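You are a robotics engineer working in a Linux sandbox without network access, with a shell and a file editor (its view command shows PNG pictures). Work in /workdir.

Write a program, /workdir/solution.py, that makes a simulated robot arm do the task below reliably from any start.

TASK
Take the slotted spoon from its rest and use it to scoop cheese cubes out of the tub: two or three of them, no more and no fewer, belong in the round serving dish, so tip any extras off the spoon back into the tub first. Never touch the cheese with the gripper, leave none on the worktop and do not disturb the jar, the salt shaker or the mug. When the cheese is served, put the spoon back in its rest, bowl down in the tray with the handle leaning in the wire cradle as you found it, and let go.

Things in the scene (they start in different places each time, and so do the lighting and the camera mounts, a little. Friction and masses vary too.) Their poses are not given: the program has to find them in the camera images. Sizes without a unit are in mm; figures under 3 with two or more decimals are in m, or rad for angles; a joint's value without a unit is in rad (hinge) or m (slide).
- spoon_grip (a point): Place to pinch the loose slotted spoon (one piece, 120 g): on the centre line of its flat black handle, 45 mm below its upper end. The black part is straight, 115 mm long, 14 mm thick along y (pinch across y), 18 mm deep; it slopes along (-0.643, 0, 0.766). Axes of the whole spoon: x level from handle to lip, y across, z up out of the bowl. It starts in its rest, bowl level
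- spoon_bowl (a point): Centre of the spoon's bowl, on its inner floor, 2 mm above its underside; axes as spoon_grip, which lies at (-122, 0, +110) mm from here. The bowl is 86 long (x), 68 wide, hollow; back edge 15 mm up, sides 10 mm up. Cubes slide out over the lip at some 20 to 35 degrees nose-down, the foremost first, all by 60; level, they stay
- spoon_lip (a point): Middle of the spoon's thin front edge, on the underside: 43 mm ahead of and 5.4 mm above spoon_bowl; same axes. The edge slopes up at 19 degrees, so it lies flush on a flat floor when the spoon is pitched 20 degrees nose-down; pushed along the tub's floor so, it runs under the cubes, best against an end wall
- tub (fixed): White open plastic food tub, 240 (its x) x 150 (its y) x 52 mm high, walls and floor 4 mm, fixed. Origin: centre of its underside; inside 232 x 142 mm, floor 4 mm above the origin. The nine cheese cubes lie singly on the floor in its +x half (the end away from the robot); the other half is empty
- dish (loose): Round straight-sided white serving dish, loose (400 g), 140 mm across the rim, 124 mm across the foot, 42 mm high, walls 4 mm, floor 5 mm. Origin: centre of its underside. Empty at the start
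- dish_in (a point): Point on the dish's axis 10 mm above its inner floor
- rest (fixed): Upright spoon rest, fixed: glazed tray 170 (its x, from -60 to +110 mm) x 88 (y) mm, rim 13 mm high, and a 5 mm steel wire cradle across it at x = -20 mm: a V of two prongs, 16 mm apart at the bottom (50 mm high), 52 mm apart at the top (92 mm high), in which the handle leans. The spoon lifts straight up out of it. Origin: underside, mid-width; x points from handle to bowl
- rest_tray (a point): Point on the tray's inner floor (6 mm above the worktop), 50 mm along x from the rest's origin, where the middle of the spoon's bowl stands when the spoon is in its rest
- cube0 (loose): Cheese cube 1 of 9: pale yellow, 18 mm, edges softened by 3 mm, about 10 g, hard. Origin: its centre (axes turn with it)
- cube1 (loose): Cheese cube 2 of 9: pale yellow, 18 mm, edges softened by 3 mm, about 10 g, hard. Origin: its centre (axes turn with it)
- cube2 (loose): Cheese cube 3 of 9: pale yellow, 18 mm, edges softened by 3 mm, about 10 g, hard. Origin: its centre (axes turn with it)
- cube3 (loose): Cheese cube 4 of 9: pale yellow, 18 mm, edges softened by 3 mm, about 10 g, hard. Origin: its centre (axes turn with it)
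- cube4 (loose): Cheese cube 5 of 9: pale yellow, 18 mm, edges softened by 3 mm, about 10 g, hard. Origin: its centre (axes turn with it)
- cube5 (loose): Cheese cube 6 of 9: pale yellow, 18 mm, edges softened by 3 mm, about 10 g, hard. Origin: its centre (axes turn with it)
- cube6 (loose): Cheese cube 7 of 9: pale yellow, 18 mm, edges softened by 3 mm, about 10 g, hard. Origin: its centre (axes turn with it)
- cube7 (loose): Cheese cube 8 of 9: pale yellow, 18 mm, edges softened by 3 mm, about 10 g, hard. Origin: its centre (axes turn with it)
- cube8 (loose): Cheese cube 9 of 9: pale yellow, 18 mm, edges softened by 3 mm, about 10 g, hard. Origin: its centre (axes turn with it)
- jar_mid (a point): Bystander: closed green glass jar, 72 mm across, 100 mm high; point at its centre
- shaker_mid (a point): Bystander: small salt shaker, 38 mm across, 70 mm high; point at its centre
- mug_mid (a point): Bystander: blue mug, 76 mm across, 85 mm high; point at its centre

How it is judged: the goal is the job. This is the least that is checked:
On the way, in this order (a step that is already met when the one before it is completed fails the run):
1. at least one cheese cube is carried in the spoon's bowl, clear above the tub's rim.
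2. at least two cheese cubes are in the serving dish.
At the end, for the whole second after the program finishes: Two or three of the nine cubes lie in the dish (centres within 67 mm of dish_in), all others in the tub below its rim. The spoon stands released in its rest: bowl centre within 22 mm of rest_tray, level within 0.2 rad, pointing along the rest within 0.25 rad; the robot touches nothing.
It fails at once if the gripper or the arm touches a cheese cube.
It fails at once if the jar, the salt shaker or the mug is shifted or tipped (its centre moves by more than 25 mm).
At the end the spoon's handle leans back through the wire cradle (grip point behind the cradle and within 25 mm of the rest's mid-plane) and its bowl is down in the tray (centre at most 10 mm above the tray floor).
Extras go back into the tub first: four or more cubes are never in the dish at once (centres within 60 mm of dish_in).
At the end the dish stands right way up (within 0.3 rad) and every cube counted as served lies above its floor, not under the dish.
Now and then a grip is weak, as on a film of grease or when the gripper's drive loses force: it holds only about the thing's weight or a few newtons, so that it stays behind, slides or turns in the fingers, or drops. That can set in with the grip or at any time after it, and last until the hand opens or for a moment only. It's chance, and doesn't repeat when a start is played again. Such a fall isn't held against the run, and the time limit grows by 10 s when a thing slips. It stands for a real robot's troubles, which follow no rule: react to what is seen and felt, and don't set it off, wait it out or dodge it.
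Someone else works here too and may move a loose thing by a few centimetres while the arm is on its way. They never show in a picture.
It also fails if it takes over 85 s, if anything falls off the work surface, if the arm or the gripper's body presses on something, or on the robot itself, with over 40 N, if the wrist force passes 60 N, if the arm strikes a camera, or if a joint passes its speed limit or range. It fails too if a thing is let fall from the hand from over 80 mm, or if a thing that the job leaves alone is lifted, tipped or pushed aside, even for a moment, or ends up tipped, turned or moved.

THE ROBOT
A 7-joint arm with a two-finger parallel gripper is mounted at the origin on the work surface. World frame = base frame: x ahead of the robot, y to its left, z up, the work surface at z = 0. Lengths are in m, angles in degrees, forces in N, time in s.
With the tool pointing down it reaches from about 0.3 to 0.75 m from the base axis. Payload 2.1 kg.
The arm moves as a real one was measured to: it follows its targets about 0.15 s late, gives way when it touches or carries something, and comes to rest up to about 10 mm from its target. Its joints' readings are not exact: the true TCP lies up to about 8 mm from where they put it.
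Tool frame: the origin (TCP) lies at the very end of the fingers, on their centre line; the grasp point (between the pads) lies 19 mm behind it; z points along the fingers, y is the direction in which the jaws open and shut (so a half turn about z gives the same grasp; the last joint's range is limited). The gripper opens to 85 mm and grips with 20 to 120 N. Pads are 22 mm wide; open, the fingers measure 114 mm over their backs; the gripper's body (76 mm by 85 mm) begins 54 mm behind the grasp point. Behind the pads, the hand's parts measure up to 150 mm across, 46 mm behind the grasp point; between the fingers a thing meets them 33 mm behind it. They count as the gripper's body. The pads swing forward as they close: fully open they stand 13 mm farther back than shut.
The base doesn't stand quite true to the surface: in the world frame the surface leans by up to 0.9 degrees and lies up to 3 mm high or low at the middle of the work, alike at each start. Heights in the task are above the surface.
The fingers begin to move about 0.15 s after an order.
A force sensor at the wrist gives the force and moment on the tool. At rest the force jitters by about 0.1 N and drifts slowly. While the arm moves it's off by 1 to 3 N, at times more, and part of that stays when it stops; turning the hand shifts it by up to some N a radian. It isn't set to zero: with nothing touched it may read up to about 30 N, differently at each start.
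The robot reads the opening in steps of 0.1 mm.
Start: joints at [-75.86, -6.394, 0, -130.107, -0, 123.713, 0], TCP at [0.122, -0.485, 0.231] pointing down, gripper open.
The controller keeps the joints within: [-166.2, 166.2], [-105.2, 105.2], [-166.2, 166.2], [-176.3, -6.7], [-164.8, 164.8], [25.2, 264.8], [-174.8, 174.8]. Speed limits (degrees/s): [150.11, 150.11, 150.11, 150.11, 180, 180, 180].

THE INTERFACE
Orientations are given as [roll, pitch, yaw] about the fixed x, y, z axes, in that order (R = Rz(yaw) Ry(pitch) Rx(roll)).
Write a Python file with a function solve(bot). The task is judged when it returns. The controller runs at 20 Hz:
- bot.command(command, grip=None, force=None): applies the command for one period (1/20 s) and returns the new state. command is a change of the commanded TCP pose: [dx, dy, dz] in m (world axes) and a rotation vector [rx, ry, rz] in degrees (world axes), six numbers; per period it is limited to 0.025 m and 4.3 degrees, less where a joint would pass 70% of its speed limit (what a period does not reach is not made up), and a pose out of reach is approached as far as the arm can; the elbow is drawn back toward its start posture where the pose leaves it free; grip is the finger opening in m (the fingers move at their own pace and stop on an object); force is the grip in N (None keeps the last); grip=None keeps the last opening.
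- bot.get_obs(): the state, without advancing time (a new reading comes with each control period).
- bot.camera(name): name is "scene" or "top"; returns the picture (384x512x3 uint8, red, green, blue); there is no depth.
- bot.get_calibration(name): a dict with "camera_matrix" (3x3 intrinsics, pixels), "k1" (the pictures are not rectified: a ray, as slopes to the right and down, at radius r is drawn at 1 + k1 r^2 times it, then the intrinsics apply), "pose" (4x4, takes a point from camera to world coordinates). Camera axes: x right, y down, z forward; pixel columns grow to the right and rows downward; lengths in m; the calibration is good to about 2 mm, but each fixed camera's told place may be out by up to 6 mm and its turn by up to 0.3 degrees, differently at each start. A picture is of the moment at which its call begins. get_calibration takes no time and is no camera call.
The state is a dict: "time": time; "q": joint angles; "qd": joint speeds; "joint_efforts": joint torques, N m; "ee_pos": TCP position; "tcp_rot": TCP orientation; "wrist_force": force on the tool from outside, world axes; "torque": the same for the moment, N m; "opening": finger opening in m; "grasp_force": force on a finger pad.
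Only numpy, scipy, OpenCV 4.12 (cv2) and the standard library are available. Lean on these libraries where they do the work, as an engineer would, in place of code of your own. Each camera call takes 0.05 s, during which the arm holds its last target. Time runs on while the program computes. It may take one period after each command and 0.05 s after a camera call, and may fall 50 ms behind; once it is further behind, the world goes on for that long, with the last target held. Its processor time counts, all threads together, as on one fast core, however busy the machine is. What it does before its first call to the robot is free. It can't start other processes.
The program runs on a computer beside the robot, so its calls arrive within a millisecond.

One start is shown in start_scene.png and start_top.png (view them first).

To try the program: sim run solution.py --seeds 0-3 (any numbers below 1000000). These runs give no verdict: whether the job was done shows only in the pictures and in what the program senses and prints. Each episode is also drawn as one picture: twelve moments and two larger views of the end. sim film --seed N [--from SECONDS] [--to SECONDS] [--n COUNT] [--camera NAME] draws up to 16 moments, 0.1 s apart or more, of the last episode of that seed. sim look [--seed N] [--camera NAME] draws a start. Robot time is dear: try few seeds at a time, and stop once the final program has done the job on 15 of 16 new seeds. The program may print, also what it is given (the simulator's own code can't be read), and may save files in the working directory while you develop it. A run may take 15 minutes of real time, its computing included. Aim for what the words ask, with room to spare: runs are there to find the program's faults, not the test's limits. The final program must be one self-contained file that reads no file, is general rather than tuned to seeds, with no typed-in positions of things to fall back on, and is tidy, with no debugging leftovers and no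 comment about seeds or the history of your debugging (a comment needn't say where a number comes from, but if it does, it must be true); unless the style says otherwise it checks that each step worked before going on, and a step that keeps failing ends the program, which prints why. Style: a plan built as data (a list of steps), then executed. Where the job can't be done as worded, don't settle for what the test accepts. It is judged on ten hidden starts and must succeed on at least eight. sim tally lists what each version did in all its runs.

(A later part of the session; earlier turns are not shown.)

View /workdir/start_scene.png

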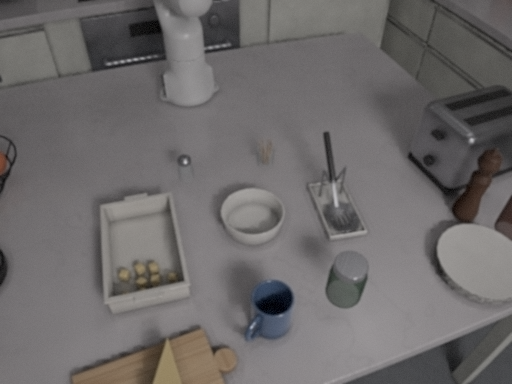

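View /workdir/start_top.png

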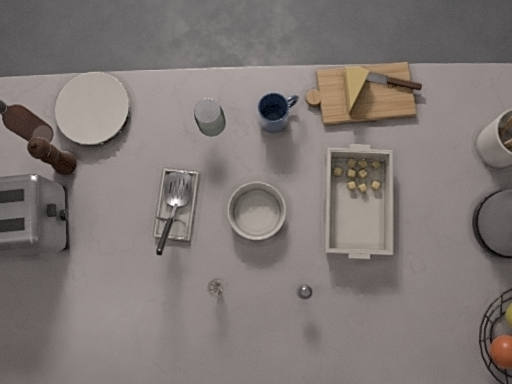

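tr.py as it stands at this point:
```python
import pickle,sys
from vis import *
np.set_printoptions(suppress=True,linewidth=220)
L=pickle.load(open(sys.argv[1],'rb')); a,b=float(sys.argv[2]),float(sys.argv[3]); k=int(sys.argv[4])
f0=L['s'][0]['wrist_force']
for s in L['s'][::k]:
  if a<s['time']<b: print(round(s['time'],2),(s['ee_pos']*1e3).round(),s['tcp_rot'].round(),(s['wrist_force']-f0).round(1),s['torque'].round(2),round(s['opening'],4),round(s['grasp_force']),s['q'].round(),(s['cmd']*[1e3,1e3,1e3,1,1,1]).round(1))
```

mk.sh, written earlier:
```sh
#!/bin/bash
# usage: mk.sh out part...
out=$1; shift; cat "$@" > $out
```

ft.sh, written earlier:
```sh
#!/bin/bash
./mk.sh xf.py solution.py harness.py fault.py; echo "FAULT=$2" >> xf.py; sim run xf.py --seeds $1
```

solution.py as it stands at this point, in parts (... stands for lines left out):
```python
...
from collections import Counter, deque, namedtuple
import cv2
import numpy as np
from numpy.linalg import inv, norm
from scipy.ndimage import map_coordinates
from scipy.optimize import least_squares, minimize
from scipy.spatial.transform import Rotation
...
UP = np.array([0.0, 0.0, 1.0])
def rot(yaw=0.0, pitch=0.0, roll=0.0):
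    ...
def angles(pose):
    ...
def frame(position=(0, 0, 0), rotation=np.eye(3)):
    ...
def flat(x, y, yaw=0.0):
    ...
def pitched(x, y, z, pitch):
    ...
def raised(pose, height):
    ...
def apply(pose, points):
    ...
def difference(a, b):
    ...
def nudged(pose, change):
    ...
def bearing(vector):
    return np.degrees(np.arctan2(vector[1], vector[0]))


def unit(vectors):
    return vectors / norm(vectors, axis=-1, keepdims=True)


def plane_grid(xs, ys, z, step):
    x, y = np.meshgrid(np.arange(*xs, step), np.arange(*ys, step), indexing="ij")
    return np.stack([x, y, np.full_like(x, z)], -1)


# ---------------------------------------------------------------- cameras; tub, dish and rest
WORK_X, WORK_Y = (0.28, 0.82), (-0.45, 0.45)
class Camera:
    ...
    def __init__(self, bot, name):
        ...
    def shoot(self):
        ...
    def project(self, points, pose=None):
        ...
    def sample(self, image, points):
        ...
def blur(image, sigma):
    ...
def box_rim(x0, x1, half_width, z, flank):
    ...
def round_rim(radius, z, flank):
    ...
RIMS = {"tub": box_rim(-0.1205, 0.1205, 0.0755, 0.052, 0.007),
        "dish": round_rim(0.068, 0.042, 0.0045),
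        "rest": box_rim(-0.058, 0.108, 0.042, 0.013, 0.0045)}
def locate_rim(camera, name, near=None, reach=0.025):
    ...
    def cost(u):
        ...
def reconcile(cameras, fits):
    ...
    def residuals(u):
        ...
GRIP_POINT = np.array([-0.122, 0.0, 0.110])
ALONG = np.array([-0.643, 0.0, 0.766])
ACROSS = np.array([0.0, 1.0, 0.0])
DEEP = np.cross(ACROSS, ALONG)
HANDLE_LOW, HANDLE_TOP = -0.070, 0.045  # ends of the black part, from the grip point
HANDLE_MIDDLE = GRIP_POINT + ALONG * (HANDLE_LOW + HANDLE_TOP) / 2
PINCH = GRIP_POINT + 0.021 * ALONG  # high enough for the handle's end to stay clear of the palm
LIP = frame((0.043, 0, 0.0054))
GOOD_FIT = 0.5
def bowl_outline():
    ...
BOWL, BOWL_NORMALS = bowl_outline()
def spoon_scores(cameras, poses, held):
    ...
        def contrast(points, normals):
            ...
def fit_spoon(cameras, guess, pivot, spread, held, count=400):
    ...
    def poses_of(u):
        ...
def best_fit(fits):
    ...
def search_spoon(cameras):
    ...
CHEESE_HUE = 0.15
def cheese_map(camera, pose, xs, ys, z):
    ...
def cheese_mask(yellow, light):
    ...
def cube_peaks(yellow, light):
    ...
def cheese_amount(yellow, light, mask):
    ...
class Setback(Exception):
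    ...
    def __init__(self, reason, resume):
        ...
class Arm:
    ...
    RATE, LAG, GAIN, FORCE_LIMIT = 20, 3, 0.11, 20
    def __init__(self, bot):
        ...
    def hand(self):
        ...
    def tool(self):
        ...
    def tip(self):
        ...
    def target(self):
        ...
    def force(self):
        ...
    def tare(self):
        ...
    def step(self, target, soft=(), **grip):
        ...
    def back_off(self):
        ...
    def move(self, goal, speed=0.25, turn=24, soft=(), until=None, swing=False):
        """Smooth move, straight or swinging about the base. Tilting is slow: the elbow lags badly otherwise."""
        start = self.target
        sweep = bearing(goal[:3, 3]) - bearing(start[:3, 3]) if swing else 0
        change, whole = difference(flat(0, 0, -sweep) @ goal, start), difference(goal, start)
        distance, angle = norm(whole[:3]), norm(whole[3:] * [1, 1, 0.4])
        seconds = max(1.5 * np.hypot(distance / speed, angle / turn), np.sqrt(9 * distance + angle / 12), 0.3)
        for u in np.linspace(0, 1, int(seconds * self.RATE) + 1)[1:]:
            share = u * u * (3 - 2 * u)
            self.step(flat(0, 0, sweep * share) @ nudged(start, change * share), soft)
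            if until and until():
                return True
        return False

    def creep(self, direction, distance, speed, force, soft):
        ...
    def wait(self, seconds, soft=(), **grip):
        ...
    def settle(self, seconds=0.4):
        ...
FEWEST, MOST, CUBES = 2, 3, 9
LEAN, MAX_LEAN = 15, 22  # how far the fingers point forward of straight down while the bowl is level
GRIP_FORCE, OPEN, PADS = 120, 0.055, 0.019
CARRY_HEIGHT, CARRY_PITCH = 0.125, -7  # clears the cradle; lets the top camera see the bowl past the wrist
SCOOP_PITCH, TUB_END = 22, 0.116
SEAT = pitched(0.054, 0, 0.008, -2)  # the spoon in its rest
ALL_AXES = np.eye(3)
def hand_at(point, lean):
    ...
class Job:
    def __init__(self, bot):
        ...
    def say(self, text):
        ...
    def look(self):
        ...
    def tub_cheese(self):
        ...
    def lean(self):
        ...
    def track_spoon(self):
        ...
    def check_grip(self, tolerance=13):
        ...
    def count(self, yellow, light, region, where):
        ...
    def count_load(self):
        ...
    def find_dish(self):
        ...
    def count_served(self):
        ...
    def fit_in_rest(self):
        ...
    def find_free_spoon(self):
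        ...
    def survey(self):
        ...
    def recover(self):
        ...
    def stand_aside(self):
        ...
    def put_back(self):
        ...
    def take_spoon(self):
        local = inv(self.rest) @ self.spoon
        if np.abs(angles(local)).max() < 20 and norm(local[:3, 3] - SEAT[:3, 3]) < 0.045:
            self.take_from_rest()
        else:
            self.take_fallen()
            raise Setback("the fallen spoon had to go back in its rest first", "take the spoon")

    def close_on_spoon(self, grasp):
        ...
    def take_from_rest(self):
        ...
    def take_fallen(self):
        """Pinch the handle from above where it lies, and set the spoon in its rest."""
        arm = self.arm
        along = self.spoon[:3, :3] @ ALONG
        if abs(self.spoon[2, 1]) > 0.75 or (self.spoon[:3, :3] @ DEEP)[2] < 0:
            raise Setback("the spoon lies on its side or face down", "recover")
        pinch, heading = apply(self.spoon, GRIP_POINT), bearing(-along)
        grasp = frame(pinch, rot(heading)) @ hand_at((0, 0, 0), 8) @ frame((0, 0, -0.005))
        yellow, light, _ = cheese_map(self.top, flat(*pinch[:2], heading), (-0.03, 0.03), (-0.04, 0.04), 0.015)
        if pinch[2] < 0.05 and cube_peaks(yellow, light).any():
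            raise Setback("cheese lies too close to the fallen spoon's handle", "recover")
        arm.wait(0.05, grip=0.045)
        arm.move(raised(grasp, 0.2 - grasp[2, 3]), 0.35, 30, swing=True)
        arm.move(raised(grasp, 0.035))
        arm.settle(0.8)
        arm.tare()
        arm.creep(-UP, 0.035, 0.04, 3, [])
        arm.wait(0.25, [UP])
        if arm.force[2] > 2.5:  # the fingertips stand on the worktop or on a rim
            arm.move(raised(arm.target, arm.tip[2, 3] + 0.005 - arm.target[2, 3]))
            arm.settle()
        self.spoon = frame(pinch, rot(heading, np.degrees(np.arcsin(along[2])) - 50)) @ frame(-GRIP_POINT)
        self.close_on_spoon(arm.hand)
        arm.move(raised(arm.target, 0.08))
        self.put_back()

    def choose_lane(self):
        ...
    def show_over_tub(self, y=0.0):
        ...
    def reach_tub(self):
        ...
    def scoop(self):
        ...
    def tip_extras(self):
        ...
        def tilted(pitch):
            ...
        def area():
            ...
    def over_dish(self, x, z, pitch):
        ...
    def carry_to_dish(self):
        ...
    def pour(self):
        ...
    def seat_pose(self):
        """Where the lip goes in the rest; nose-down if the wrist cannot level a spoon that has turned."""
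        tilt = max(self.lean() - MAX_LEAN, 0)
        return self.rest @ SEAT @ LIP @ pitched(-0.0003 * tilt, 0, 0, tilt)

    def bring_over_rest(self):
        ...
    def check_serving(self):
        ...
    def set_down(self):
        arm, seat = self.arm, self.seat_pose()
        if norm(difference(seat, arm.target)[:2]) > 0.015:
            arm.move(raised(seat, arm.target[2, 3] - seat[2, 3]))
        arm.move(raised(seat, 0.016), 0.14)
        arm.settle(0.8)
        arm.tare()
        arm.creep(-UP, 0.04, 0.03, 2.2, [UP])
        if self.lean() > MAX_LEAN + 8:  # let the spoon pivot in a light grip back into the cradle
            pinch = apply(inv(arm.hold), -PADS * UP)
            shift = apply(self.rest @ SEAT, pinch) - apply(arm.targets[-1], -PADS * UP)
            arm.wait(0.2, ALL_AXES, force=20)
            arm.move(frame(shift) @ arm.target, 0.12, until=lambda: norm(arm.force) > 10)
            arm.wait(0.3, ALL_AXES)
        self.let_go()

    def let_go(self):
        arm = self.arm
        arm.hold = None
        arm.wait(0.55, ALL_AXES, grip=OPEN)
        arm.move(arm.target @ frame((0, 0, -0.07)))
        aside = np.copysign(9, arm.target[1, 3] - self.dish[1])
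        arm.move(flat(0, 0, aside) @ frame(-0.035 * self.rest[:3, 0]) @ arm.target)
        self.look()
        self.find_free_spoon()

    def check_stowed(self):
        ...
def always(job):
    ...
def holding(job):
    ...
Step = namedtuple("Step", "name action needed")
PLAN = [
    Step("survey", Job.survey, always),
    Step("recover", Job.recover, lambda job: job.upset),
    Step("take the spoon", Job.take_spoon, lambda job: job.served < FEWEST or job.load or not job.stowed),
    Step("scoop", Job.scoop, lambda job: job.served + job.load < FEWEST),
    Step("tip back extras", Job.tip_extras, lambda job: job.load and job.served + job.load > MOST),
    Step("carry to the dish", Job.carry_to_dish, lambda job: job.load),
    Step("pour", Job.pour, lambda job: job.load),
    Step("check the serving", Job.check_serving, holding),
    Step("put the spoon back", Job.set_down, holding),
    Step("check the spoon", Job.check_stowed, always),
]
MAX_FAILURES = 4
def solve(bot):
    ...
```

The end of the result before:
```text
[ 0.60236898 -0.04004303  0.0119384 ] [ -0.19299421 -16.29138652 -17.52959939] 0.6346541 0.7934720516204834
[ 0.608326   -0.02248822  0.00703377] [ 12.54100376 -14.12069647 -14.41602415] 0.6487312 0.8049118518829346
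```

```bash
cd /workdir; ./ft.sh 6 "('scoop',1.3,.024,.3)"; ./ft.sh 9 "('check the serving',0.6,.0140,99)"
```

```text
seed 6: ran (66.67 s, 2.52 s of it while the program computed)
  peaks (forces smoothed over 0.04 s; joint_speed as a share of its limit): {'wrist_N': 15.16, 'joint_speed': 0.35}
  printed:
    log 94622
      0.0 s  survey
      0.0 s  spoon at [63. -4. 11.] mm, [-1. -7. -1.] degrees from the rest (fit 0.67)
      0.0 s  take the spoon
            track [-7.  3.  4.] [ 0.1 -1.3  0.1] score 0.72 lean 14 q [   8. -136.   28.  160.]
      8.3 s  cubes on the spoon: 0 (0.0 by colour)
      8.3 s  scoop
     10.2 s  'scoop' failed: the spoon slipped out of the fingers
     10.2 s  recover
     13.2 s  spoon at [ 14. 193.   9.] mm, [ 11. -14. -21.] degrees from the rest (fit 0.65)
     13.2 s  cubes on the spoon: 1 (0.8 by colour)
     13.2 s  cubes in the dish: 0 (0.0 by colour)
     13.2 s  take the spoon
            creep False [458.  -9.  79.] [-0.3  0.2  0.1]
            track [-3. -4.  1.] [-0.5 -0.3 -0.9] score 0.55 lean -8 q [  -3. -150.   -0.  147.]
            track [ 7.  2. -2.] [-0.1 -1.4 -0.5] score 0.54 lean -9 q [  -8. -104.   -1.  113.]
            creep True [ 717. -203.   19.] [ 0.2 -0.5  2.5]
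     29.8 s  spoon at [63. -3. 11.] mm, [-2. -7.  0.] degrees from the rest (fit 0.56)
     29.8 s  cubes on the spoon: 0 (0.0 by colour)
     29.8 s  cubes in the dish: 0 (0.0 by colour)
     29.8 s  'take the spoon' failed: the fallen spoon had to go back in its rest first
     29.8 s  take the spoon
            track [-9.  5.  1.] [ 0.4 -0.2  0.7] score 0.72 lean 15 q [   4. -136.   30.  161.]
     36.6 s  cubes on the spoon: 0 (0.0 by colour)
     36.6 s  scoop
            track [ 2. -3.  4.] [-0.2  0.9 -0.2] score 0.72 lean 16 q [  18. -154.    9.  152.]
            creep True [592. -24.   8.] [-0.8  0.1  3.2]
            creep True [715. -32.  11.] [-5.   0.7  7.4]
            track [-1. -2.  1.] [-0.1 -0.8 -0.1] score 0.69 lean 15 q [   1. -160.   -6.  169.]
     47.4 s  cubes on the spoon: 2 (2.0 by colour)
     47.4 s  carry to the dish
            track [ 0. -1. -0.] [ 0.   0.9 -0.1] score 0.7 lean 16 q [  23. -153.  -10.  155.]
     50.1 s  cubes on the spoon: 2 (2.1 by colour)
     50.1 s  pour
     56.1 s  check the serving
            track [ 1.  4. -2.] [ 0.2 -0.7  0.2] score 0.77 lean 15 q [ -16. -129.   17.  144.]
     59.7 s  cubes on the spoon: 0 (0.0 by colour)
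     59.7 s  cubes in the dish: 2 (1.9 by colour)
     59.7 s  put the spoon back
            creep True [ 716. -200.   19.] [-0.2  0.3  2.5]
     65.1 s  spoon at [61. -6. 10.] mm, [-1. -6. -1.] degrees from the rest (fit 0.66)
     65.1 s  check the spoon
     65.1 s  done: 2 cubes served and the spoon is back in its rest
seed 6 drawn, picture: /workdir/pics/film_26_6.png
1 run
seed 9: ran (64.88 s, 2.77 s of it while the program computed)
  peaks (forces smoothed over 0.04 s; joint_speed as a share of its limit): {'wrist_N': 30.62, 'joint_speed': 0.35}
  printed:
    log 67792
      0.0 s  survey
      0.0 s  spoon at [60.  5.  3.] mm, [ 3. -4. -1.] degrees from the rest (fit 0.74)
      0.0 s  take the spoon
            track [-4. -1.  6.] [-0. -1. -0.] score 0.66 lean 14 q [   4. -135.  -25.  158.]
      9.4 s  cubes on the spoon: 0 (0.0 by colour)
      9.4 s  scoop
            track [4. 4. 4.] [-0.  -2.3  0.1] score 0.74 lean 12 q [ -21. -159.   -7.  151.]
            creep True [558. -10.   8.] [-0.6  0.2  3. ]
            creep True [678.   8.  10.] [-4.6 -0.9  7.6]
            track [-2.  1. -2.] [0.2 0.7 0.1] score 0.72 lean 12 q [  -3. -162.   10.  161.]
     20.7 s  cubes on the spoon: 3 (3.2 by colour)
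     20.7 s  carry to the dish
            track [-2.  1. -3.] [-0.1  1.2  0.1] score 0.76 lean 14 q [ -15. -150.   10.  152.]
     23.4 s  cubes on the spoon: 3 (3.3 by colour)
     23.4 s  pour
     29.3 s  check the serving
            track [-132.   16.  -56.] [ 0.8 36.8  0.7] score 0.34 lean 50 q [  16. -127.  -15.  140.]
     32.8 s  'check the serving' failed: the spoon is not where the hand should have it
     32.8 s  recover
            track [ 1.  1. -2.] [ 0.2  0.  -0.2] score 0.35 lean 51 q [  15. -127.  -15.  140.]
            track [-26.   5. -20.] [0.1 7.2 0.1] score 0.31 lean 58 q [   4. -113.  -19.  137.]
            creep False [696. 200.  -1.] [-0.1 -0.1  0.3]
     44.6 s  spoon at [ -36. -393.   24.] mm, [ -2. -46. -32.] degrees from the rest (fit 0.58)
     44.6 s  cubes on the spoon: 0 (0.0 by colour)
     44.6 s  cubes in the dish: 3 (3.5 by colour)
     44.6 s  take the spoon
            creep False [386. -51.  11.] [0.  0.2 0.1]
            track [-7.  5.  0.] [-0.4  3.9 -0.5] score 0.64 lean -33 q [  -7. -163.  -16.  156.]
            track [11.  4.  4.] [ 0.2 -4.3  0.5] score 0.63 lean -38 q [  7. -74.  11.  82.]
            creep True [708. 198.  20.] [-0.4 -0.2  2.3]
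     63.3 s  spoon at [59.  4.  2.] mm, [ 3. -4. -0.] degrees from the rest (fit 0.66)
     63.3 s  cubes on the spoon: 0 (0.0 by colour)
     63.3 s  cubes in the dish: 3 (3.6 by colour)
     63.3 s  'take the spoon' failed: the fallen spoon had to go back in its rest first
     63.3 s  check the spoon
     63.3 s  done: 3 cubes served and the spoon is back in its rest
seed 9 drawn, picture: /workdir/pics/film_27_9.png
1 run
```

View /workdir/pics/film_27_9.png

```bash
cd /workdir; sim run x.py --seeds 0 >/dev/null --help; python3 - <<'E'
import pickle,numpy as np
L=pickle.load(open('/workdir/data/r67792_2.pkl','rb')); f0=L['s'][0]['wrist_force']
print([(round(s['time'],2),(s['wrist_force']-f0).round().tolist(),s['opening']) for s in L['s'] if np.linalg.norm(s['wrist_force']-f0)>11])
E
```

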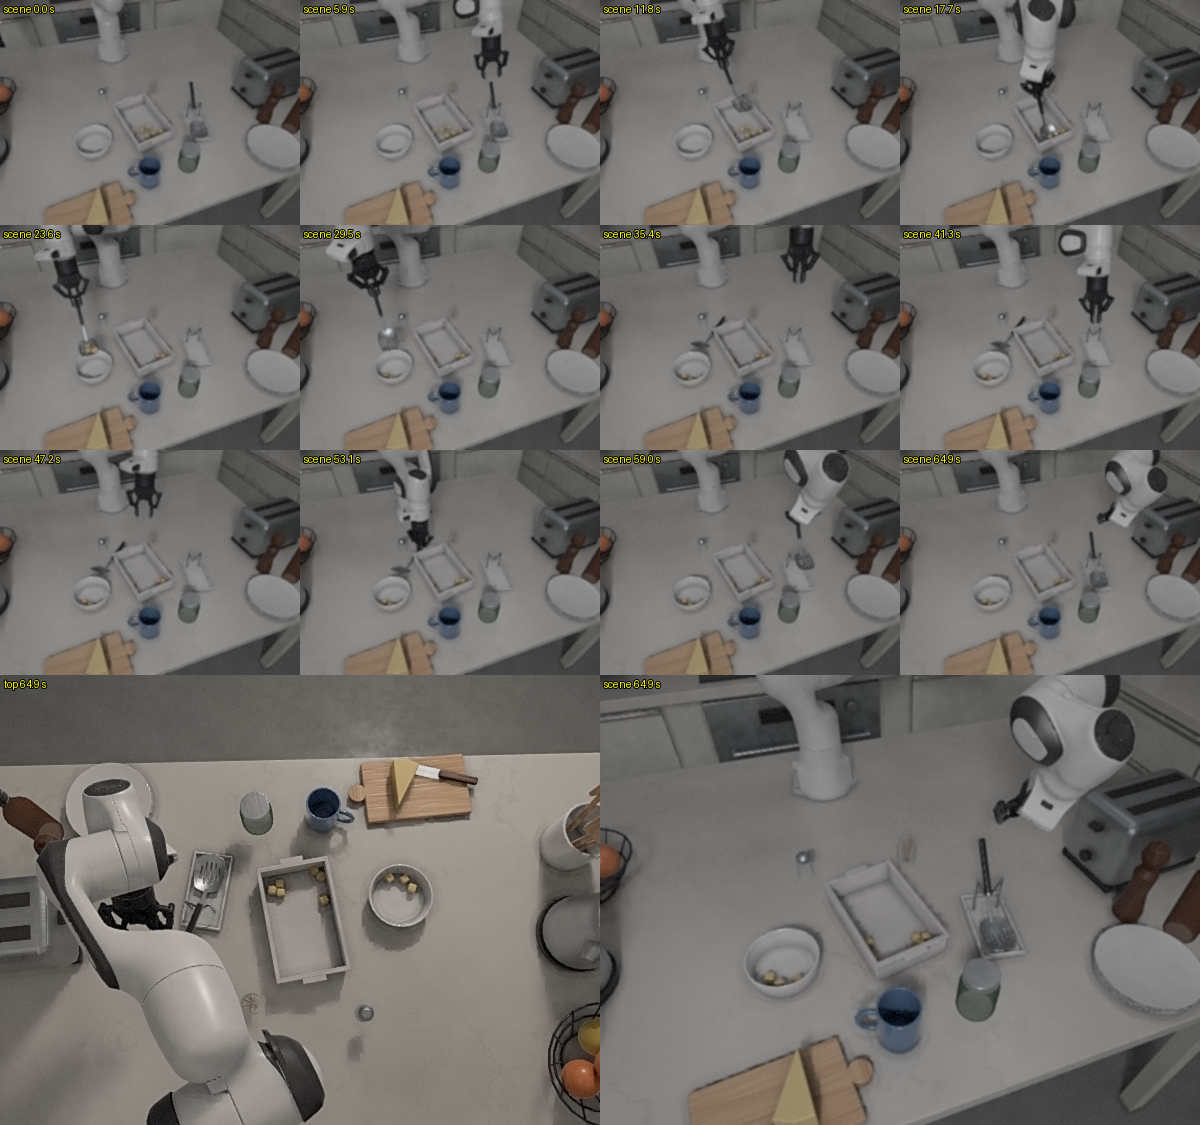

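```text
[(7.49, [-10.0, -5.0, 10.0], 0.012768000000000002), (17.98, [-7.0, 1.0, 9.0], 0.012502000000000001), (18.02, [-7.0, 1.0, 11.0], 0.012502000000000001), (18.07, [-6.0, 1.0, 12.0], 0.012502000000000001), (18.12, [-6.0, 0.0, 12.0], 0.012502000000000001), (18.18, [-7.0, 1.0, 12.0], 0.012502000000000001), (18.23, [-6.0, 1.0, 13.0], 0.012502000000000001), (18.27, [-6.0, 1.0, 12.0], 0.012502000000000001), (18.32, [-6.0, 2.0, 11.0], 0.012502000000000001), (18.38, [-6.0, 1.0, 10.0], 0.012502000000000001), (51.27, [-15.0, 1.0, 23.0], 0.045087), (51.48, [-9.0, 2.0, 12.0], 0.044954), (51.52, [-8.0, -0.0, 13.0], 0.044954), (51.58, [-8.0, -0.0, 12.0], 0.044954), (51.62, [-8.0, -0.0, 10.0], 0.044954), (51.67, [-8.0, -0.0, 10.0], 0.044954), (51.73, [-8.0, -0.0, 9.0], 0.044954), (51.77, [-8.0, -0.0, 9.0], 0.044954), (51.83, [-8.0, -0.0, 8.0], 0.044954), (51.88, [-8.0, -1.0, 8.0], 0.044954), (51.92, [-9.0, -1.0, 8.0], 0.044954)]
```

```bash
cd /workdir; sed -i 's/arm.creep(-UP, 0.035, 0.04, 3, \[\])/arm.creep(-UP, 0.035, 0.022, 3, [])/' solution.py; ./ft.sh 8 "('scoop',0.8,.01394,99)"; ./mk.sh x.py solution.py harness.py; sim run x.py --seeds 10-15 | grep -v -e creep -e 'track' -e drawn
```

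```text
seed 8: ran (60.95 s, 2.05 s of it while the program computed)
  peaks (forces smoothed over 0.04 s; joint_speed as a share of its limit): {'wrist_N': 13.96, 'joint_speed': 0.42}
  printed:
    log 89439
      0.0 s  survey
      0.0 s  spoon at [58. -5.  7.] mm, [-3. -4. -0.] degrees from the rest (fit 0.71)
      0.0 s  take the spoon
            track [-9.  1. -4.] [0.  0.9 0.4] score 0.72 lean 16 q [   6. -138.    5.  162.]
      8.3 s  cubes on the spoon: 0 (0.0 by colour)
      8.3 s  scoop
            track [-107.  -10.  -46.] [-0.3 39.  -0.3] score 0.48 lean 55 q [  23. -149.    2.  154.]
     11.5 s  'scoop' failed: the grip has lost its force
     11.5 s  recover
            track [-2. -2. -0.] [-0.1  0.8 -0.5] score 0.5 lean 56 q [  22. -149.    1.  154.]
            track [ -3.  13. -15.] [0.7 2.  0.9] score 0.68 lean 58 q [ -12. -116.   13.  143.]
            creep True [ 699. -231.   19.] [-0.4  0.3  2.2]
     23.4 s  spoon at [91. -5.  9.] mm, [ -3. -11.  -1.] degrees from the rest (fit 0.67)
     23.4 s  cubes on the spoon: 0 (0.0 by colour)
     23.4 s  cubes in the dish: 0 (0.0 by colour)
     23.4 s  take the spoon
            track [1. 1. 9.] [-0.  -5.6  0.2] score 0.79 lean 9 q [  10. -140.   22.  175.]
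     29.7 s  cubes on the spoon: 0 (0.0 by colour)
     29.7 s  scoop
            track [ 7. -2.  2.] [ 0.3 -1.4  0.5] score 0.52 lean 8 q [  20. -142.    2.  143.]
            creep True [585. 217.   2.] [-1.1 -0.2  3.2]
            creep True [698. 243.   4.] [-4.7 -0.2  8.1]
            track [-0. -2.  1.] [0.3 0.3 0.2] score 0.52 lean 8 q [   1. -147.   -9.  153.]
     42.7 s  cubes on the spoon: 3 (2.9 by colour)
     42.7 s  carry to the dish
            track [-4.  4. -3.] [-0.   1.3 -0.3] score 0.78 lean 10 q [ -10. -162.  -10.  146.]
     45.6 s  cubes on the spoon: 3 (3.5 by colour)
     45.6 s  pour
     51.5 s  check the serving
            track [ 2.  1. -0.] [-0.2 -1.1  0.2] score 0.74 lean 8 q [ -10. -126.    5.  138.]
     53.9 s  cubes on the spoon: 0 (0.0 by colour)
     53.9 s  cubes in the dish: 3 (3.1 by colour)
     53.9 s  put the spoon back
            creep True [ 714. -233.   18.] [-0.2 -0.   2.4]
     59.4 s  spoon at [58. -4.  8.] mm, [-3. -5.  0.] degrees from the rest (fit 0.72)
     59.4 s  check the spoon
     59.4 s  done: 3 cubes served and the spoon is back in its rest
seed 8 drawn, picture: /workdir/pics/film_28_8.png
1 run
seed 10: ran (38.14 s, 0.94 s of it while the program computed)
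  peaks (forces smoothed over 0.04 s; joint_speed as a share of its limit): {'wrist_N': 14.09, 'joint_speed': 0.37}
  printed:
    log 94194
      0.0 s  survey
      0.0 s  spoon at [60. -2.  8.] mm, [-2. -5.  1.] degrees from the rest (fit 0.75)
      0.0 s  take the spoon
      7.8 s  cubes on the spoon: 0 (0.0 by colour)
      7.8 s  scoop
     18.9 s  cubes on the spoon: 3 (3.3 by colour)
     18.9 s  carry to the dish
     21.6 s  cubes on the spoon: 3 (3.4 by colour)
     21.6 s  pour
     27.5 s  check the serving
     31.2 s  cubes on the spoon: 0 (0.0 by colour)
     31.2 s  cubes in the dish: 3 (2.8 by colour)
     31.2 s  put the spoon back
     36.6 s  spoon at [60. -4.  8.] mm, [-4. -5.  1.] degrees from the rest (fit 0.77)
     36.6 s  check the spoon
     36.6 s  done: 3 cubes served and the spoon is back in its rest
seed 11: ran (38.23 s, 0.92 s of it while the program computed)
  peaks (forces smoothed over 0.04 s; joint_speed as a share of its limit): {'wrist_N': 13.27, 'joint_speed': 0.32}
  printed:
    log 64348
      0.0 s  survey
      0.0 s  spoon at [59. -2.  5.] mm, [-3. -5.  1.] degrees from the rest (fit 0.65)
      0.0 s  take the spoon
      7.8 s  cubes on the spoon: 0 (0.0 by colour)
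      7.8 s  scoop
     19.9 s  cubes on the spoon: 2 (2.0 by colour)
     19.9 s  carry to the dish
     22.6 s  cubes on the spoon: 2 (2.0 by colour)
     22.6 s  pour
     28.6 s  check the serving
     31.2 s  cubes on the spoon: 0 (0.0 by colour)
     31.2 s  cubes in the dish: 2 (2.2 by colour)
     31.2 s  put the spoon back
     36.7 s  spoon at [61. -4.  7.] mm, [-2. -5. -1.] degrees from the rest (fit 0.68)
     36.7 s  check the spoon
     36.7 s  done: 2 cubes served and the spoon is back in its rest
seed 12: ran (40.58 s, 1.12 s of it while the program computed)
  peaks (forces smoothed over 0.04 s; joint_speed as a share of its limit): {'wrist_N': 14.51, 'joint_speed': 0.36}
  printed:
    log 77093
      0.0 s  survey
      0.0 s  spoon at [61.  6.  4.] mm, [ 1. -6.  1.] degrees from the rest (fit 0.69)
      0.0 s  take the spoon
      9.4 s  cubes on the spoon: 0 (0.0 by colour)
      9.4 s  scoop
     20.6 s  cubes on the spoon: 3 (2.9 by colour)
     20.6 s  carry to the dish
     23.4 s  cubes on the spoon: 3 (3.2 by colour)
     23.4 s  pour
     29.4 s  check the serving
     33.1 s  cubes on the spoon: 0 (0.0 by colour)
     33.1 s  cubes in the dish: 3 (3.8 by colour)
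     33.1 s  put the spoon back
     39.0 s  spoon at [62.  5.  4.] mm, [ 1. -6. -0.] degrees from the rest (fit 0.70)
     39.0 s  check the spoon
     39.0 s  done: 3 cubes served and the spoon is back in its rest
seed 13: ran (40.8 s, 1.1 s of it while the program computed)
  peaks (forces smoothed over 0.04 s; joint_speed as a share of its limit): {'wrist_N': 14.37, 'joint_speed': 0.38}; upsets: ['dish was moved 32 mm at 2.3 s']
  printed:
    log 91700
      0.0 s  survey
      0.0 s  spoon at [60.  6.  2.] mm, [ 2. -5. -0.] degrees from the rest (fit 0.70)
      0.0 s  take the spoon
      9.4 s  cubes on the spoon: 0 (0.0 by colour)
      9.4 s  scoop
     20.6 s  cubes on the spoon: 3 (3.3 by colour)
     20.6 s  carry to the dish
     23.5 s  cubes on the spoon: 3 (3.5 by colour)
     23.5 s  pour
     29.4 s  check the serving
     33.3 s  cubes on the spoon: 0 (0.0 by colour)
     33.3 s  cubes in the dish: 3 (3.4 by colour)
     33.3 s  put the spoon back
     39.3 s  spoon at [59.  4.  2.] mm, [ 1. -5. -1.] degrees from the rest (fit 0.69)
     39.3 s  check the spoon
     39.3 s  done: 3 cubes served and the spoon is back in its rest
seed 14: ran (39.89 s, 0.94 s of it while the program computed)
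  peaks (forces smoothed over 0.04 s; joint_speed as a share of its limit): {'wrist_N': 13.63, 'joint_speed': 0.34}
  printed:
    log 88630
      0.0 s  survey
      0.0 s  spoon at [60.  5.  3.] mm, [ 2. -5.  0.] degrees from the rest (fit 0.70)
      0.0 s  take the spoon
      9.4 s  cubes on the spoon: 0 (0.0 by colour)
      9.4 s  scoop
     21.5 s  cubes on the spoon: 3 (2.9 by colour)
     21.5 s  carry to the dish
     24.2 s  cubes on the spoon: 3 (2.9 by colour)
     24.2 s  pour
     30.1 s  check the serving
     32.7 s  cubes on the spoon: 0 (0.0 by colour)
     32.7 s  cubes in the dish: 3 (3.1 by colour)
     32.7 s  put the spoon back
     38.4 s  spoon at [59.  4.  3.] mm, [ 1. -5. -1.] degrees from the rest (fit 0.69)
     38.4 s  check the spoon
     38.4 s  done: 3 cubes served and the spoon is back in its rest
seed 15: ran (45.93 s, 1.02 s of it while the program computed)
  peaks (forces smoothed over 0.04 s; joint_speed as a share of its limit): {'wrist_N': 13.11, 'joint_speed': 0.36}
  printed:
    log 64841
      0.0 s  survey
      0.0 s  spoon at [60.  5.  6.] mm, [-2. -5.  3.] degrees from the rest (fit 0.68)
      0.0 s  take the spoon
      8.2 s  cubes on the spoon: 0 (0.0 by colour)
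      8.2 s  scoop
     20.5 s  cubes on the spoon: 5 (5.2 by colour)
     20.5 s  tip back extras
     27.4 s  cubes on the spoon: 2 (2.5 by colour)
     27.4 s  carry to the dish
     30.1 s  cubes on the spoon: 2 (2.1 by colour)
     30.1 s  pour
     36.1 s  check the serving
     38.8 s  cubes on the spoon: 0 (0.0 by colour)
     38.8 s  cubes in the dish: 2 (2.1 by colour)
     38.8 s  put the spoon back
     44.4 s  spoon at [64. -2. 10.] mm, [-2. -6. -0.] degrees from the rest (fit 0.68)
     44.4 s  check the spoon
     44.4 s  done: 2 cubes served and the spoon is back in its rest
6 run
```

```bash
cd /workdir; sim film --seed 8 --from 17.5 --to 22.5 --n 12; python3 tr.py data/r89439_2.pkl 17.5 22 3
```

```text
picture: /workdir/pics/part_2_8.png
17.6 [ 635. -222.  277.] [-179.  -23.   -6.] [ 0.9 -0.2 -0. ] [ 0.15  0.74 -0.02] 0.014 2 [ -12.    7.   -9. -115.   13.  143.  -24.] [ 0.3 -0.5 -7.1 -0.1 -0.1 -0. ]
17.75 [ 635. -224.  255.] [-180.  -22.   -6.] [ 1.4  0.9 -0.8] [ 0.15  0.71 -0.01] 0.014 2 [ -13.    8.   -8. -116.   13.  145.  -24.] [ 0.3 -0.3 -6.7 -0.1 -0.2 -0. ]
17.9 [ 637. -227.  232.] [179. -22.  -5.] [ 0.1  0.1 -1.3] [ 0.16  0.74 -0.04] 0.014 2 [ -14.   10.   -7. -117.   13.  149.  -25.] [ 0.2 -0.  -4.3 -0.  -0.2 -0. ]
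18.05 [ 638. -228.  215.] [179. -23.  -5.] [ 2.   0.4 -1.5] [ 0.18  0.77 -0.04] 0.014 2 [ -14.   12.   -6. -119.   13.  152.  -25.] [ 0.1  0.2 -0.3  0.  -0.2 -0. ]
18.2 [ 639. -228.  211.] [179. -23.  -5.] [ 1.   0.  -0.8] [ 0.21  0.83 -0.03] 0.014 2 [ -15.   12.   -6. -119.   14.  153.  -26.] [-0.1  0.2  0.3  0.1 -0.1 -0. ]
18.35 [ 641. -229.  212.] [179. -24.  -5.] [ 1.5  0.1 -0.4] [ 0.16  0.75 -0.04] 0.014 2 [ -15.   12.   -5. -119.   14.  154.  -26.] [-0.3  0.3  0.1  0.1 -0.  -0. ]
18.5 [ 641. -228.  212.] [179. -24.  -5.] [ 1.6  0.1 -0.6] [ 0.18  0.76 -0.03] 0.014 2 [ -16.   12.   -4. -119.   14.  154.  -26.] [-0.4  0.3  0.   0.   0.  -0. ]
18.65 [ 642. -228.  212.] [179. -24.  -5.] [ 1.8  0.1 -0.7] [ 0.18  0.77 -0.03] 0.014 2 [ -16.   12.   -4. -119.   14.  154.  -26.] [-0.4  0.2  0.   0.   0.  -0. ]
18.8 [ 641. -228.  212.] [179. -24.  -5.] [ 1.7  0.1 -0.6] [ 0.17  0.77 -0.03] 0.014 2 [ -17.   12.   -4. -119.   14.  154.  -26.] [-0.4  0.2  0.1  0.   0.  -0. ]
18.95 [ 641. -227.  211.] [180. -24.  -5.] [ 1.5  0.1 -0.7] [ 0.17  0.77 -0.03] 0.014 2 [ -17.   12.   -3. -119.   14.  154.  -26.] [-0.3  0.1  0.1  0.   0.  -0. ]
19.1 [ 640. -227.  211.] [180. -24.  -5.] [ 1.4 -0.1 -0.5] [ 0.16  0.77 -0.03] 0.014 2 [ -17.   12.   -3. -119.   14.  154.  -26.] [-0.3  0.1  0.1 -0.   0.  -0. ]
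19.25 [ 639. -226.  212.] [180. -24.  -5.] [ 1.6  0.2 -0.4] [ 0.16  0.75 -0.03] 0.014 2 [ -18.   12.   -3. -120.   14.  154.  -26.] [-0.2  0.  -1.5 -0.   0.  -0. ]
19.4 [ 637. -225.  209.] [180. -24.  -6.] [2.  0.2 0.2] [ 0.17  0.77 -0.03] 0.014 2 [ -18.   12.   -2. -120.   14.  154.  -26.] [-0.  -0.1 -1.5 -0.   0.  -0. ]
19.55 [ 635. -225.  205.] [180. -24.  -6.] [ 1.9 -0.  -0.9] [ 0.18  0.77 -0.03] 0.014 2 [ -18.   12.   -2. -121.   14.  155.  -26.] [ 0.2 -0.2 -1.5 -0.  -0.  -0. ]
19.7 [ 634. -224.  202.] [180. -24.  -6.] [ 1.5  0.6 -0.3] [ 0.17  0.77 -0.03] 0.014 2 [ -18.   12.   -2. -121.   14.  155.  -26.] [ 0.4 -0.2 -1.5 -0.  -0.   0. ]
19.85 [ 634. -224.  201.] [180. -24.  -6.] [1.2 0.4 1.7] [ 0.19  0.6  -0.01] 0.014 2 [ -19.   12.   -1. -121.   14.  156.  -26.] [ 0.5 -0.2 -1.5 -0.   0.   0. ]
20.0 [ 635. -225.  198.] [180. -24.  -6.] [1.3 0.3 1.3] [ 0.16  0.64 -0.03] 0.014 2 [ -19.   12.   -1. -121.   14.  156.  -26.] [ 0.1 -0.   0.  -0.   0.   0. ]
20.15 [ 635. -225.  194.] [180. -24.  -6.] [1.3 0.2 0.3] [ 0.16  0.67 -0.03] 0.014 2 [ -19.   12.   -1. -121.   14.  157.  -26.] [ 0.  -0.1 -1.   0.   0.   0. ]
20.3 [ 635. -225.  193.] [180. -24.  -6.] [1.4 0.  1.2] [ 0.17  0.64 -0.02] 0.014 2 [ -20.   13.   -1. -121.   14.  157.  -26.] [-1.7  0.1 -2.1 -0.   0.   0. ]
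20.45 [ 633. -226.  189.] [180. -24.  -5.] [1.1 0.5 1. ] [ 0.16  0.59 -0.03] 0.014 2 [ -20.   13.   -0. -122.   14.  157.  -27.] [-3.2  0.2 -3.1 -0.   0.   0. ]
20.6 [ 627. -226.  181.] [179. -24.  -5.] [-4.6  1.7 12.2] [0.63 1.07 0.18] 0.014 8 [ -21.   13.    0. -123.   15.  158.  -28.] [-4.3  0.5 -3.6  0.  -0.  -0. ]
20.75 [ 618. -226.  174.] [180. -24.  -5.] [-4.8  1.7  9.8] [0.56 1.03 0.15] 0.014 8 [ -22.   12.    1. -125.   16.  160.  -29.] [ 0.  0.  0. -0.  0. -0.]
20.9 [ 610. -225.  167.] [180. -24.  -5.] [-4.7  1.5  8.1] [0.49 1.29 0.12] 0.014 6 [ -22.   12.    2. -127.   17.  161.  -30.] [ 0.  0.  0. -0.  0. -0.]
21.05 [ 610. -224.  167.] [180. -24.  -5.] [-1.7  0.6  4.4] [0.26 1.02 0.02] 0.014 3 [ -22.   12.    2. -127.   17.  161.  -30.] [ 0.  0.  0. -0.  0. -0.]
21.2 [ 610. -223.  166.] [180. -24.  -5.] [ 1.7 -0.   0.4] [ 0.17  0.65 -0.03] 0.0273 0 [ -22.   12.    2. -127.   17.  161.  -30.] [ 0.  0.  0. -0.  0. -0.]
21.35 [ 610. -222.  166.] [180. -24.  -5.] [1.6 0.1 0.3] [ 0.17  0.64 -0.03] 0.0496 0 [ -22.   12.    2. -127.   17.  162.  -30.] [ 0.  0.  0. -0.  0. -0.]
21.5 [ 610. -223.  166.] [180. -24.  -5.] [ 1.6 -0.1  0.3] [ 0.15  0.65 -0.03] 0.0551 0 [ -22.   12.    2. -127.   17.  162.  -30.] [ 0.  0.  0. -0.  0. -0.]
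21.65 [ 610. -223.  166.] [180. -24.  -5.] [1.6 0.1 0.2] [ 0.17  0.65 -0.03] 0.0551 0 [ -23.   12.    2. -127.   17.  162.  -30.] [-1.7  0.1  3.5 -0.   0.  -0. ]
21.8 [ 610. -224.  168.] [180. -24.  -5.] [ 1.5  0.  -0.6] [ 0.19  0.7  -0.02] 0.0551 0 [ -23.   12.    2. -127.   17.  162.  -30.] [-2.9  0.3  6.2  0.   0.  -0. ]
21.95 [ 612. -227.  182.] [179. -25.  -5.] [ 1.7 -0.4 -0.2] [ 0.14  0.64 -0.03] 0.0551 0 [ -23.   10.    2. -127.   17.  162.  -30.] [-3.9  0.7  7.   0.   0.1 -0. ]
```

View /workdir/pics/part_2_8.png

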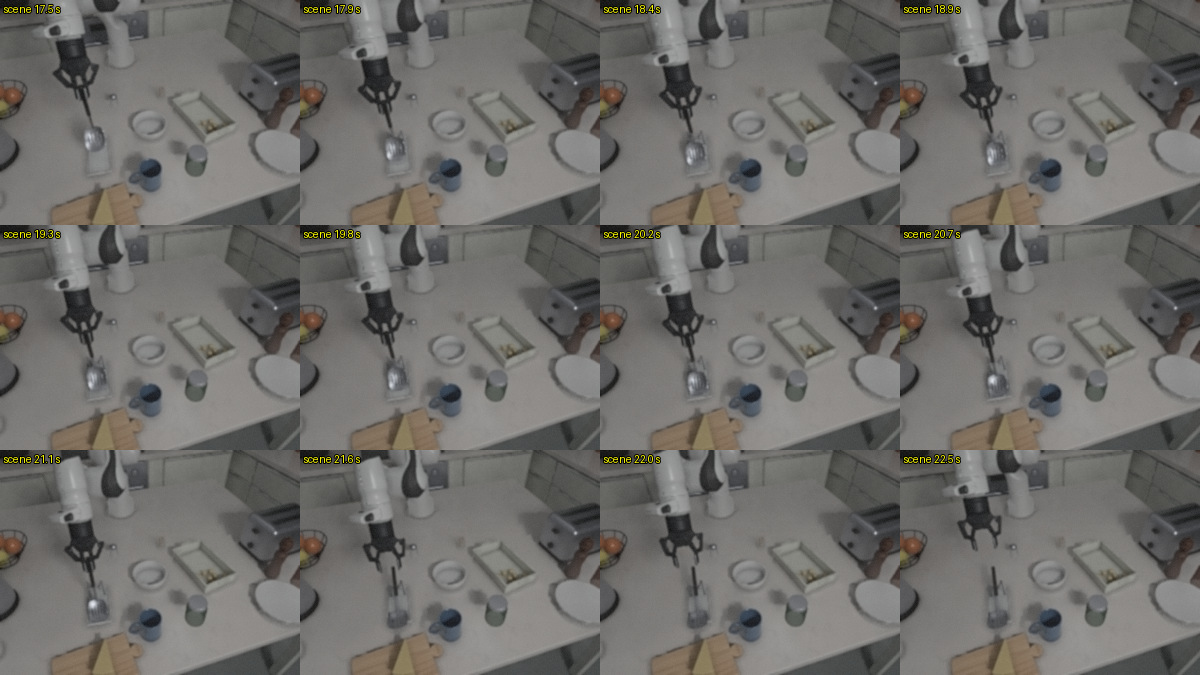

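```bash
cd /workdir; python3 - <<'E'
s=open('solution.py').read()
a=s.index("        if self.lean() > MAX_LEAN + 8:"); b=s.index("    def let_go")
s=s[:a]+'''        if self.lean() > MAX_LEAN + 8:
            self.lay_back()
        self.let_go()

    def lay_back(self):
        """Let a nose-down spoon pivot in a light grip, about its lip, until the handle is in the cradle."""
        arm, start = self.arm, self.arm.target
        pinch = apply(inv(arm.tool), -PADS * UP)
        change = difference(self.rest @ SEAT @ LIP, start)
        arm.wait(0.2, ALL_AXES, force=20)
        for u in np.linspace(0, 1, 2 * arm.RATE):
            pivoted = nudged(start, change * ease(u))
            arm.step(frame(apply(pivoted, pinch) - apply(start, pinch)) @ start, [UP])
        arm.wait(0.3, [UP])

'''+s[b:]
s=s.replace("""            share = u * u * (3 - 2 * u)
            self.step(flat(0, 0, sweep * share) @ nudged(start, change * share), soft)""","""            self.step(flat(0, 0, sweep * ease(u)) @ nudged(start, change * ease(u)), soft)""")
s=s.replace("def plane_grid","def ease(u):\n    return u * u * (3 - 2 * u)\n\n\ndef plane_grid")
s=s.replace("pitched(-0.0003 * tilt","pitched(-0.0004 * tilt").replace("SEAT[:3, 3]) < 0.045","SEAT[:3, 3]) < 0.06")
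open('solution.py','w').write(s)
E
./ft.sh 8 "('check the serving',0.8,.01394,99)" | tail -n 22;  ./ft.sh 10 "('take the spoon',5.6,.01394,99)" | head -n 30; ./ft.sh 11 "('scoop',7.0,.01394,99)"
```

```text
     20.9 s  carry to the dish
            track [-4.  3. -3.] [-0.   1.4 -0.3] score 0.76 lean 13 q [ -12. -165.  -12.  151.]
     23.6 s  cubes on the spoon: 2 (2.2 by colour)
     23.6 s  pour
     29.5 s  check the serving
            track [-111.    1.  -57.] [ 0.2 40.4  0.3] score 0.69 lean 53 q [ -11. -129.    7.  143.]
     31.9 s  cubes on the spoon: 0 (0.0 by colour)
     31.9 s  cubes in the dish: 2 (2.0 by colour)
     31.9 s  put the spoon back
            creep True [ 708. -233.   36.] [ 0.4 -0.1  2.3]
     37.3 s  'put the spoon back' failed: the arm ran into something
     37.3 s  recover
            track [-38.  -1.  -9.] [-0.1  6.2 -0.3] score 0.59 lean 59 q [   2. -137.   20.  162.]
            track [-15.   2.   6.] [ 0.1 13.7  0.1] score 0.65 lean 73 q [   2. -110.    9.  142.]
            creep True [ 692. -231.   22.] [-0.3  0.1  2.8]
     48.3 s  spoon at [58. -3.  7.] mm, [-3. -4.  1.] degrees from the rest (fit 0.69)
     48.3 s  cubes on the spoon: 0 (0.0 by colour)
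     48.3 s  cubes in the dish: 2 (2.1 by colour)
     48.3 s  check the spoon
     48.3 s  done: 2 cubes served and the spoon is back in its rest
seed 8 drawn, picture: /workdir/pics/film_35_8.png
1 run
seed 10: ran (47.04 s, 1.14 s of it while the program computed)
  peaks (forces smoothed over 0.04 s; joint_speed as a share of its limit): {'wrist_N': 14.57, 'joint_speed': 0.36}
  printed:
    log 94194
      0.0 s  survey
      0.0 s  spoon at [60. -2.  8.] mm, [-2. -5.  1.] degrees from the rest (fit 0.75)
      0.0 s  take the spoon
            track [-37.   3. -24.] [-0.4 10.7 -0.3] score 0.63 lean 26 q [   5. -146.   16.  165.]
     10.0 s  spoon at [60. -2.  8.] mm, [-3. -5.  1.] degrees from the rest (fit 0.76)
     10.0 s  'take the spoon' failed: the grip has lost its force
     10.0 s  take the spoon
            track [-6.  4.  3.] [ 0.2 -1.6  0.3] score 0.75 lean 13 q [   0. -146.   17.  165.]
     16.4 s  cubes on the spoon: 0 (0.0 by colour)
     16.4 s  scoop
            track [ 5. -1.  3.] [-0.  -0.1  0.1] score 0.72 lean 13 q [  17. -153.    4.  150.]
            creep True [588.  13.   6.] [-0.8 -0.1  2.7]
            creep True [708.   2.   8.] [-4.9  0.6  7.8]
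            track [-3. -2. -1.] [-0.2  1.1 -0.6] score 0.72 lean 14 q [   1. -159.  -10.  164.]
     27.6 s  cubes on the spoon: 3 (3.4 by colour)
     27.6 s  carry to the dish
            track [ 2. -1.  1.] [0.1 0.1 0.1] score 0.7 lean 15 q [  20. -152.  -12.  154.]
     30.3 s  cubes on the spoon: 3 (3.3 by colour)
     30.3 s  pour
     36.3 s  check the serving
            track [0. 4. 0.] [ 0.  -1.2  0.3] score 0.78 lean 13 q [ -18. -138.    6.  147.]
     40.0 s  cubes on the spoon: 0 (0.0 by colour)
     40.0 s  cubes in the dish: 3 (2.9 by colour)
     40.0 s  put the spoon back
            creep True [ 674. -225.   19.] [-0.1  0.3  2.5]
     45.5 s  spoon at [61. -4.  8.] mm, [-2. -5. -0.] degrees from the rest (fit 0.76)
seed 11: ran (70.79 s, 1.84 s of it while the program computed)
  peaks (forces smoothed over 0.04 s; joint_speed as a share of its limit): {'wrist_N': 12.66, 'joint_speed': 0.35}
  printed:
    log 64348
      0.0 s  survey
      0.0 s  spoon at [59. -2.  5.] mm, [-3. -5.  1.] degrees from the rest (fit 0.65)
      0.0 s  take the spoon
            track [-4.  3.  8.] [ 0.3 -1.3  0.5] score 0.75 lean 14 q [   3. -148.   20.  164.]
      7.9 s  cubes on the spoon: 0 (0.0 by colour)
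      7.9 s  scoop
            track [-20.  -7. -23.] [0.1 9.8 0.1] score 0.65 lean 23 q [  41. -142.   -7.  143.]
            creep True [554. 205.   2.] [-0.8 -0.1  3. ]
            creep True [666. 174.   2.] [-4.6  1.5  6.2]
            track [-160.    4.  -80.] [ 0.1 48.2 -0.1] score 0.59 lean 72 q [   0. -146.  -52.  150.]
     19.5 s  'scoop' failed: the grip has lost its force
     19.5 s  recover
            track [ 2.  2. -0.] [ 0.3 -1.4  0. ] score 0.6 lean 70 q [   0. -146.  -52.  150.]
            track [ 4.  1. 34.] [ 0.3 -0.9 -0.6] score 0.64 lean 69 q [ -26. -109.   14.  135.]
            creep True [ 641. -208.   12.] [-0.3  0.   2.5]
     33.8 s  spoon at [63.  5.  9.] mm, [-2. -6.  4.] degrees from the rest (fit 0.68)
     33.8 s  cubes on the spoon: 0 (0.0 by colour)
     33.8 s  cubes in the dish: 0 (0.0 by colour)
     33.8 s  take the spoon
            track [-7.  1.  5.] [ 0.1 -1.1  0.3] score 0.76 lean 14 q [  -1. -147.   29.  163.]
     40.2 s  cubes on the spoon: 0 (0.0 by colour)
     40.2 s  scoop
            track [ 3. -7.  2.] [-0.3  0.2 -0.6] score 0.74 lean 14 q [  44. -136.  -13.  141.]
            creep True [563. 239.   8.] [-0.6  0.1  2.4]
            creep True [681. 209.  11.] [-4.6  1.3  8.2]
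            track [-6. -2. -4.] [0.1 4.1 0. ] score 0.67 lean 18 q [  -1. -142.  -33.  149.]
     52.4 s  cubes on the spoon: 3 (3.4 by colour)
     52.4 s  carry to the dish
            track [-1.  6.  0.] [0.4 0.3 0.4] score 0.73 lean 18 q [ -26. -164.  -30.  163.]
     55.3 s  cubes on the spoon: 3 (3.6 by colour)
     55.3 s  pour
     61.2 s  check the serving
            track [6. 2. 3.] [ 0.  -3.   0.1] score 0.8 lean 15 q [ -18. -145.   12.  154.]
     63.8 s  cubes on the spoon: 0 (0.0 by colour)
     63.8 s  cubes in the dish: 3 (3.7 by colour)
     63.8 s  put the spoon back
            creep True [ 662. -208.   19.] [0.4 0.3 2.5]
     69.2 s  spoon at [63. -1. 11.] mm, [-2. -7.  1.] degrees from the rest (fit 0.66)
     69.2 s  check the spoon
     69.2 s  done: 3 cubes served and the spoon is back in its rest
seed 11 drawn, picture: /workdir/pics/film_37_11.png
1 run
```

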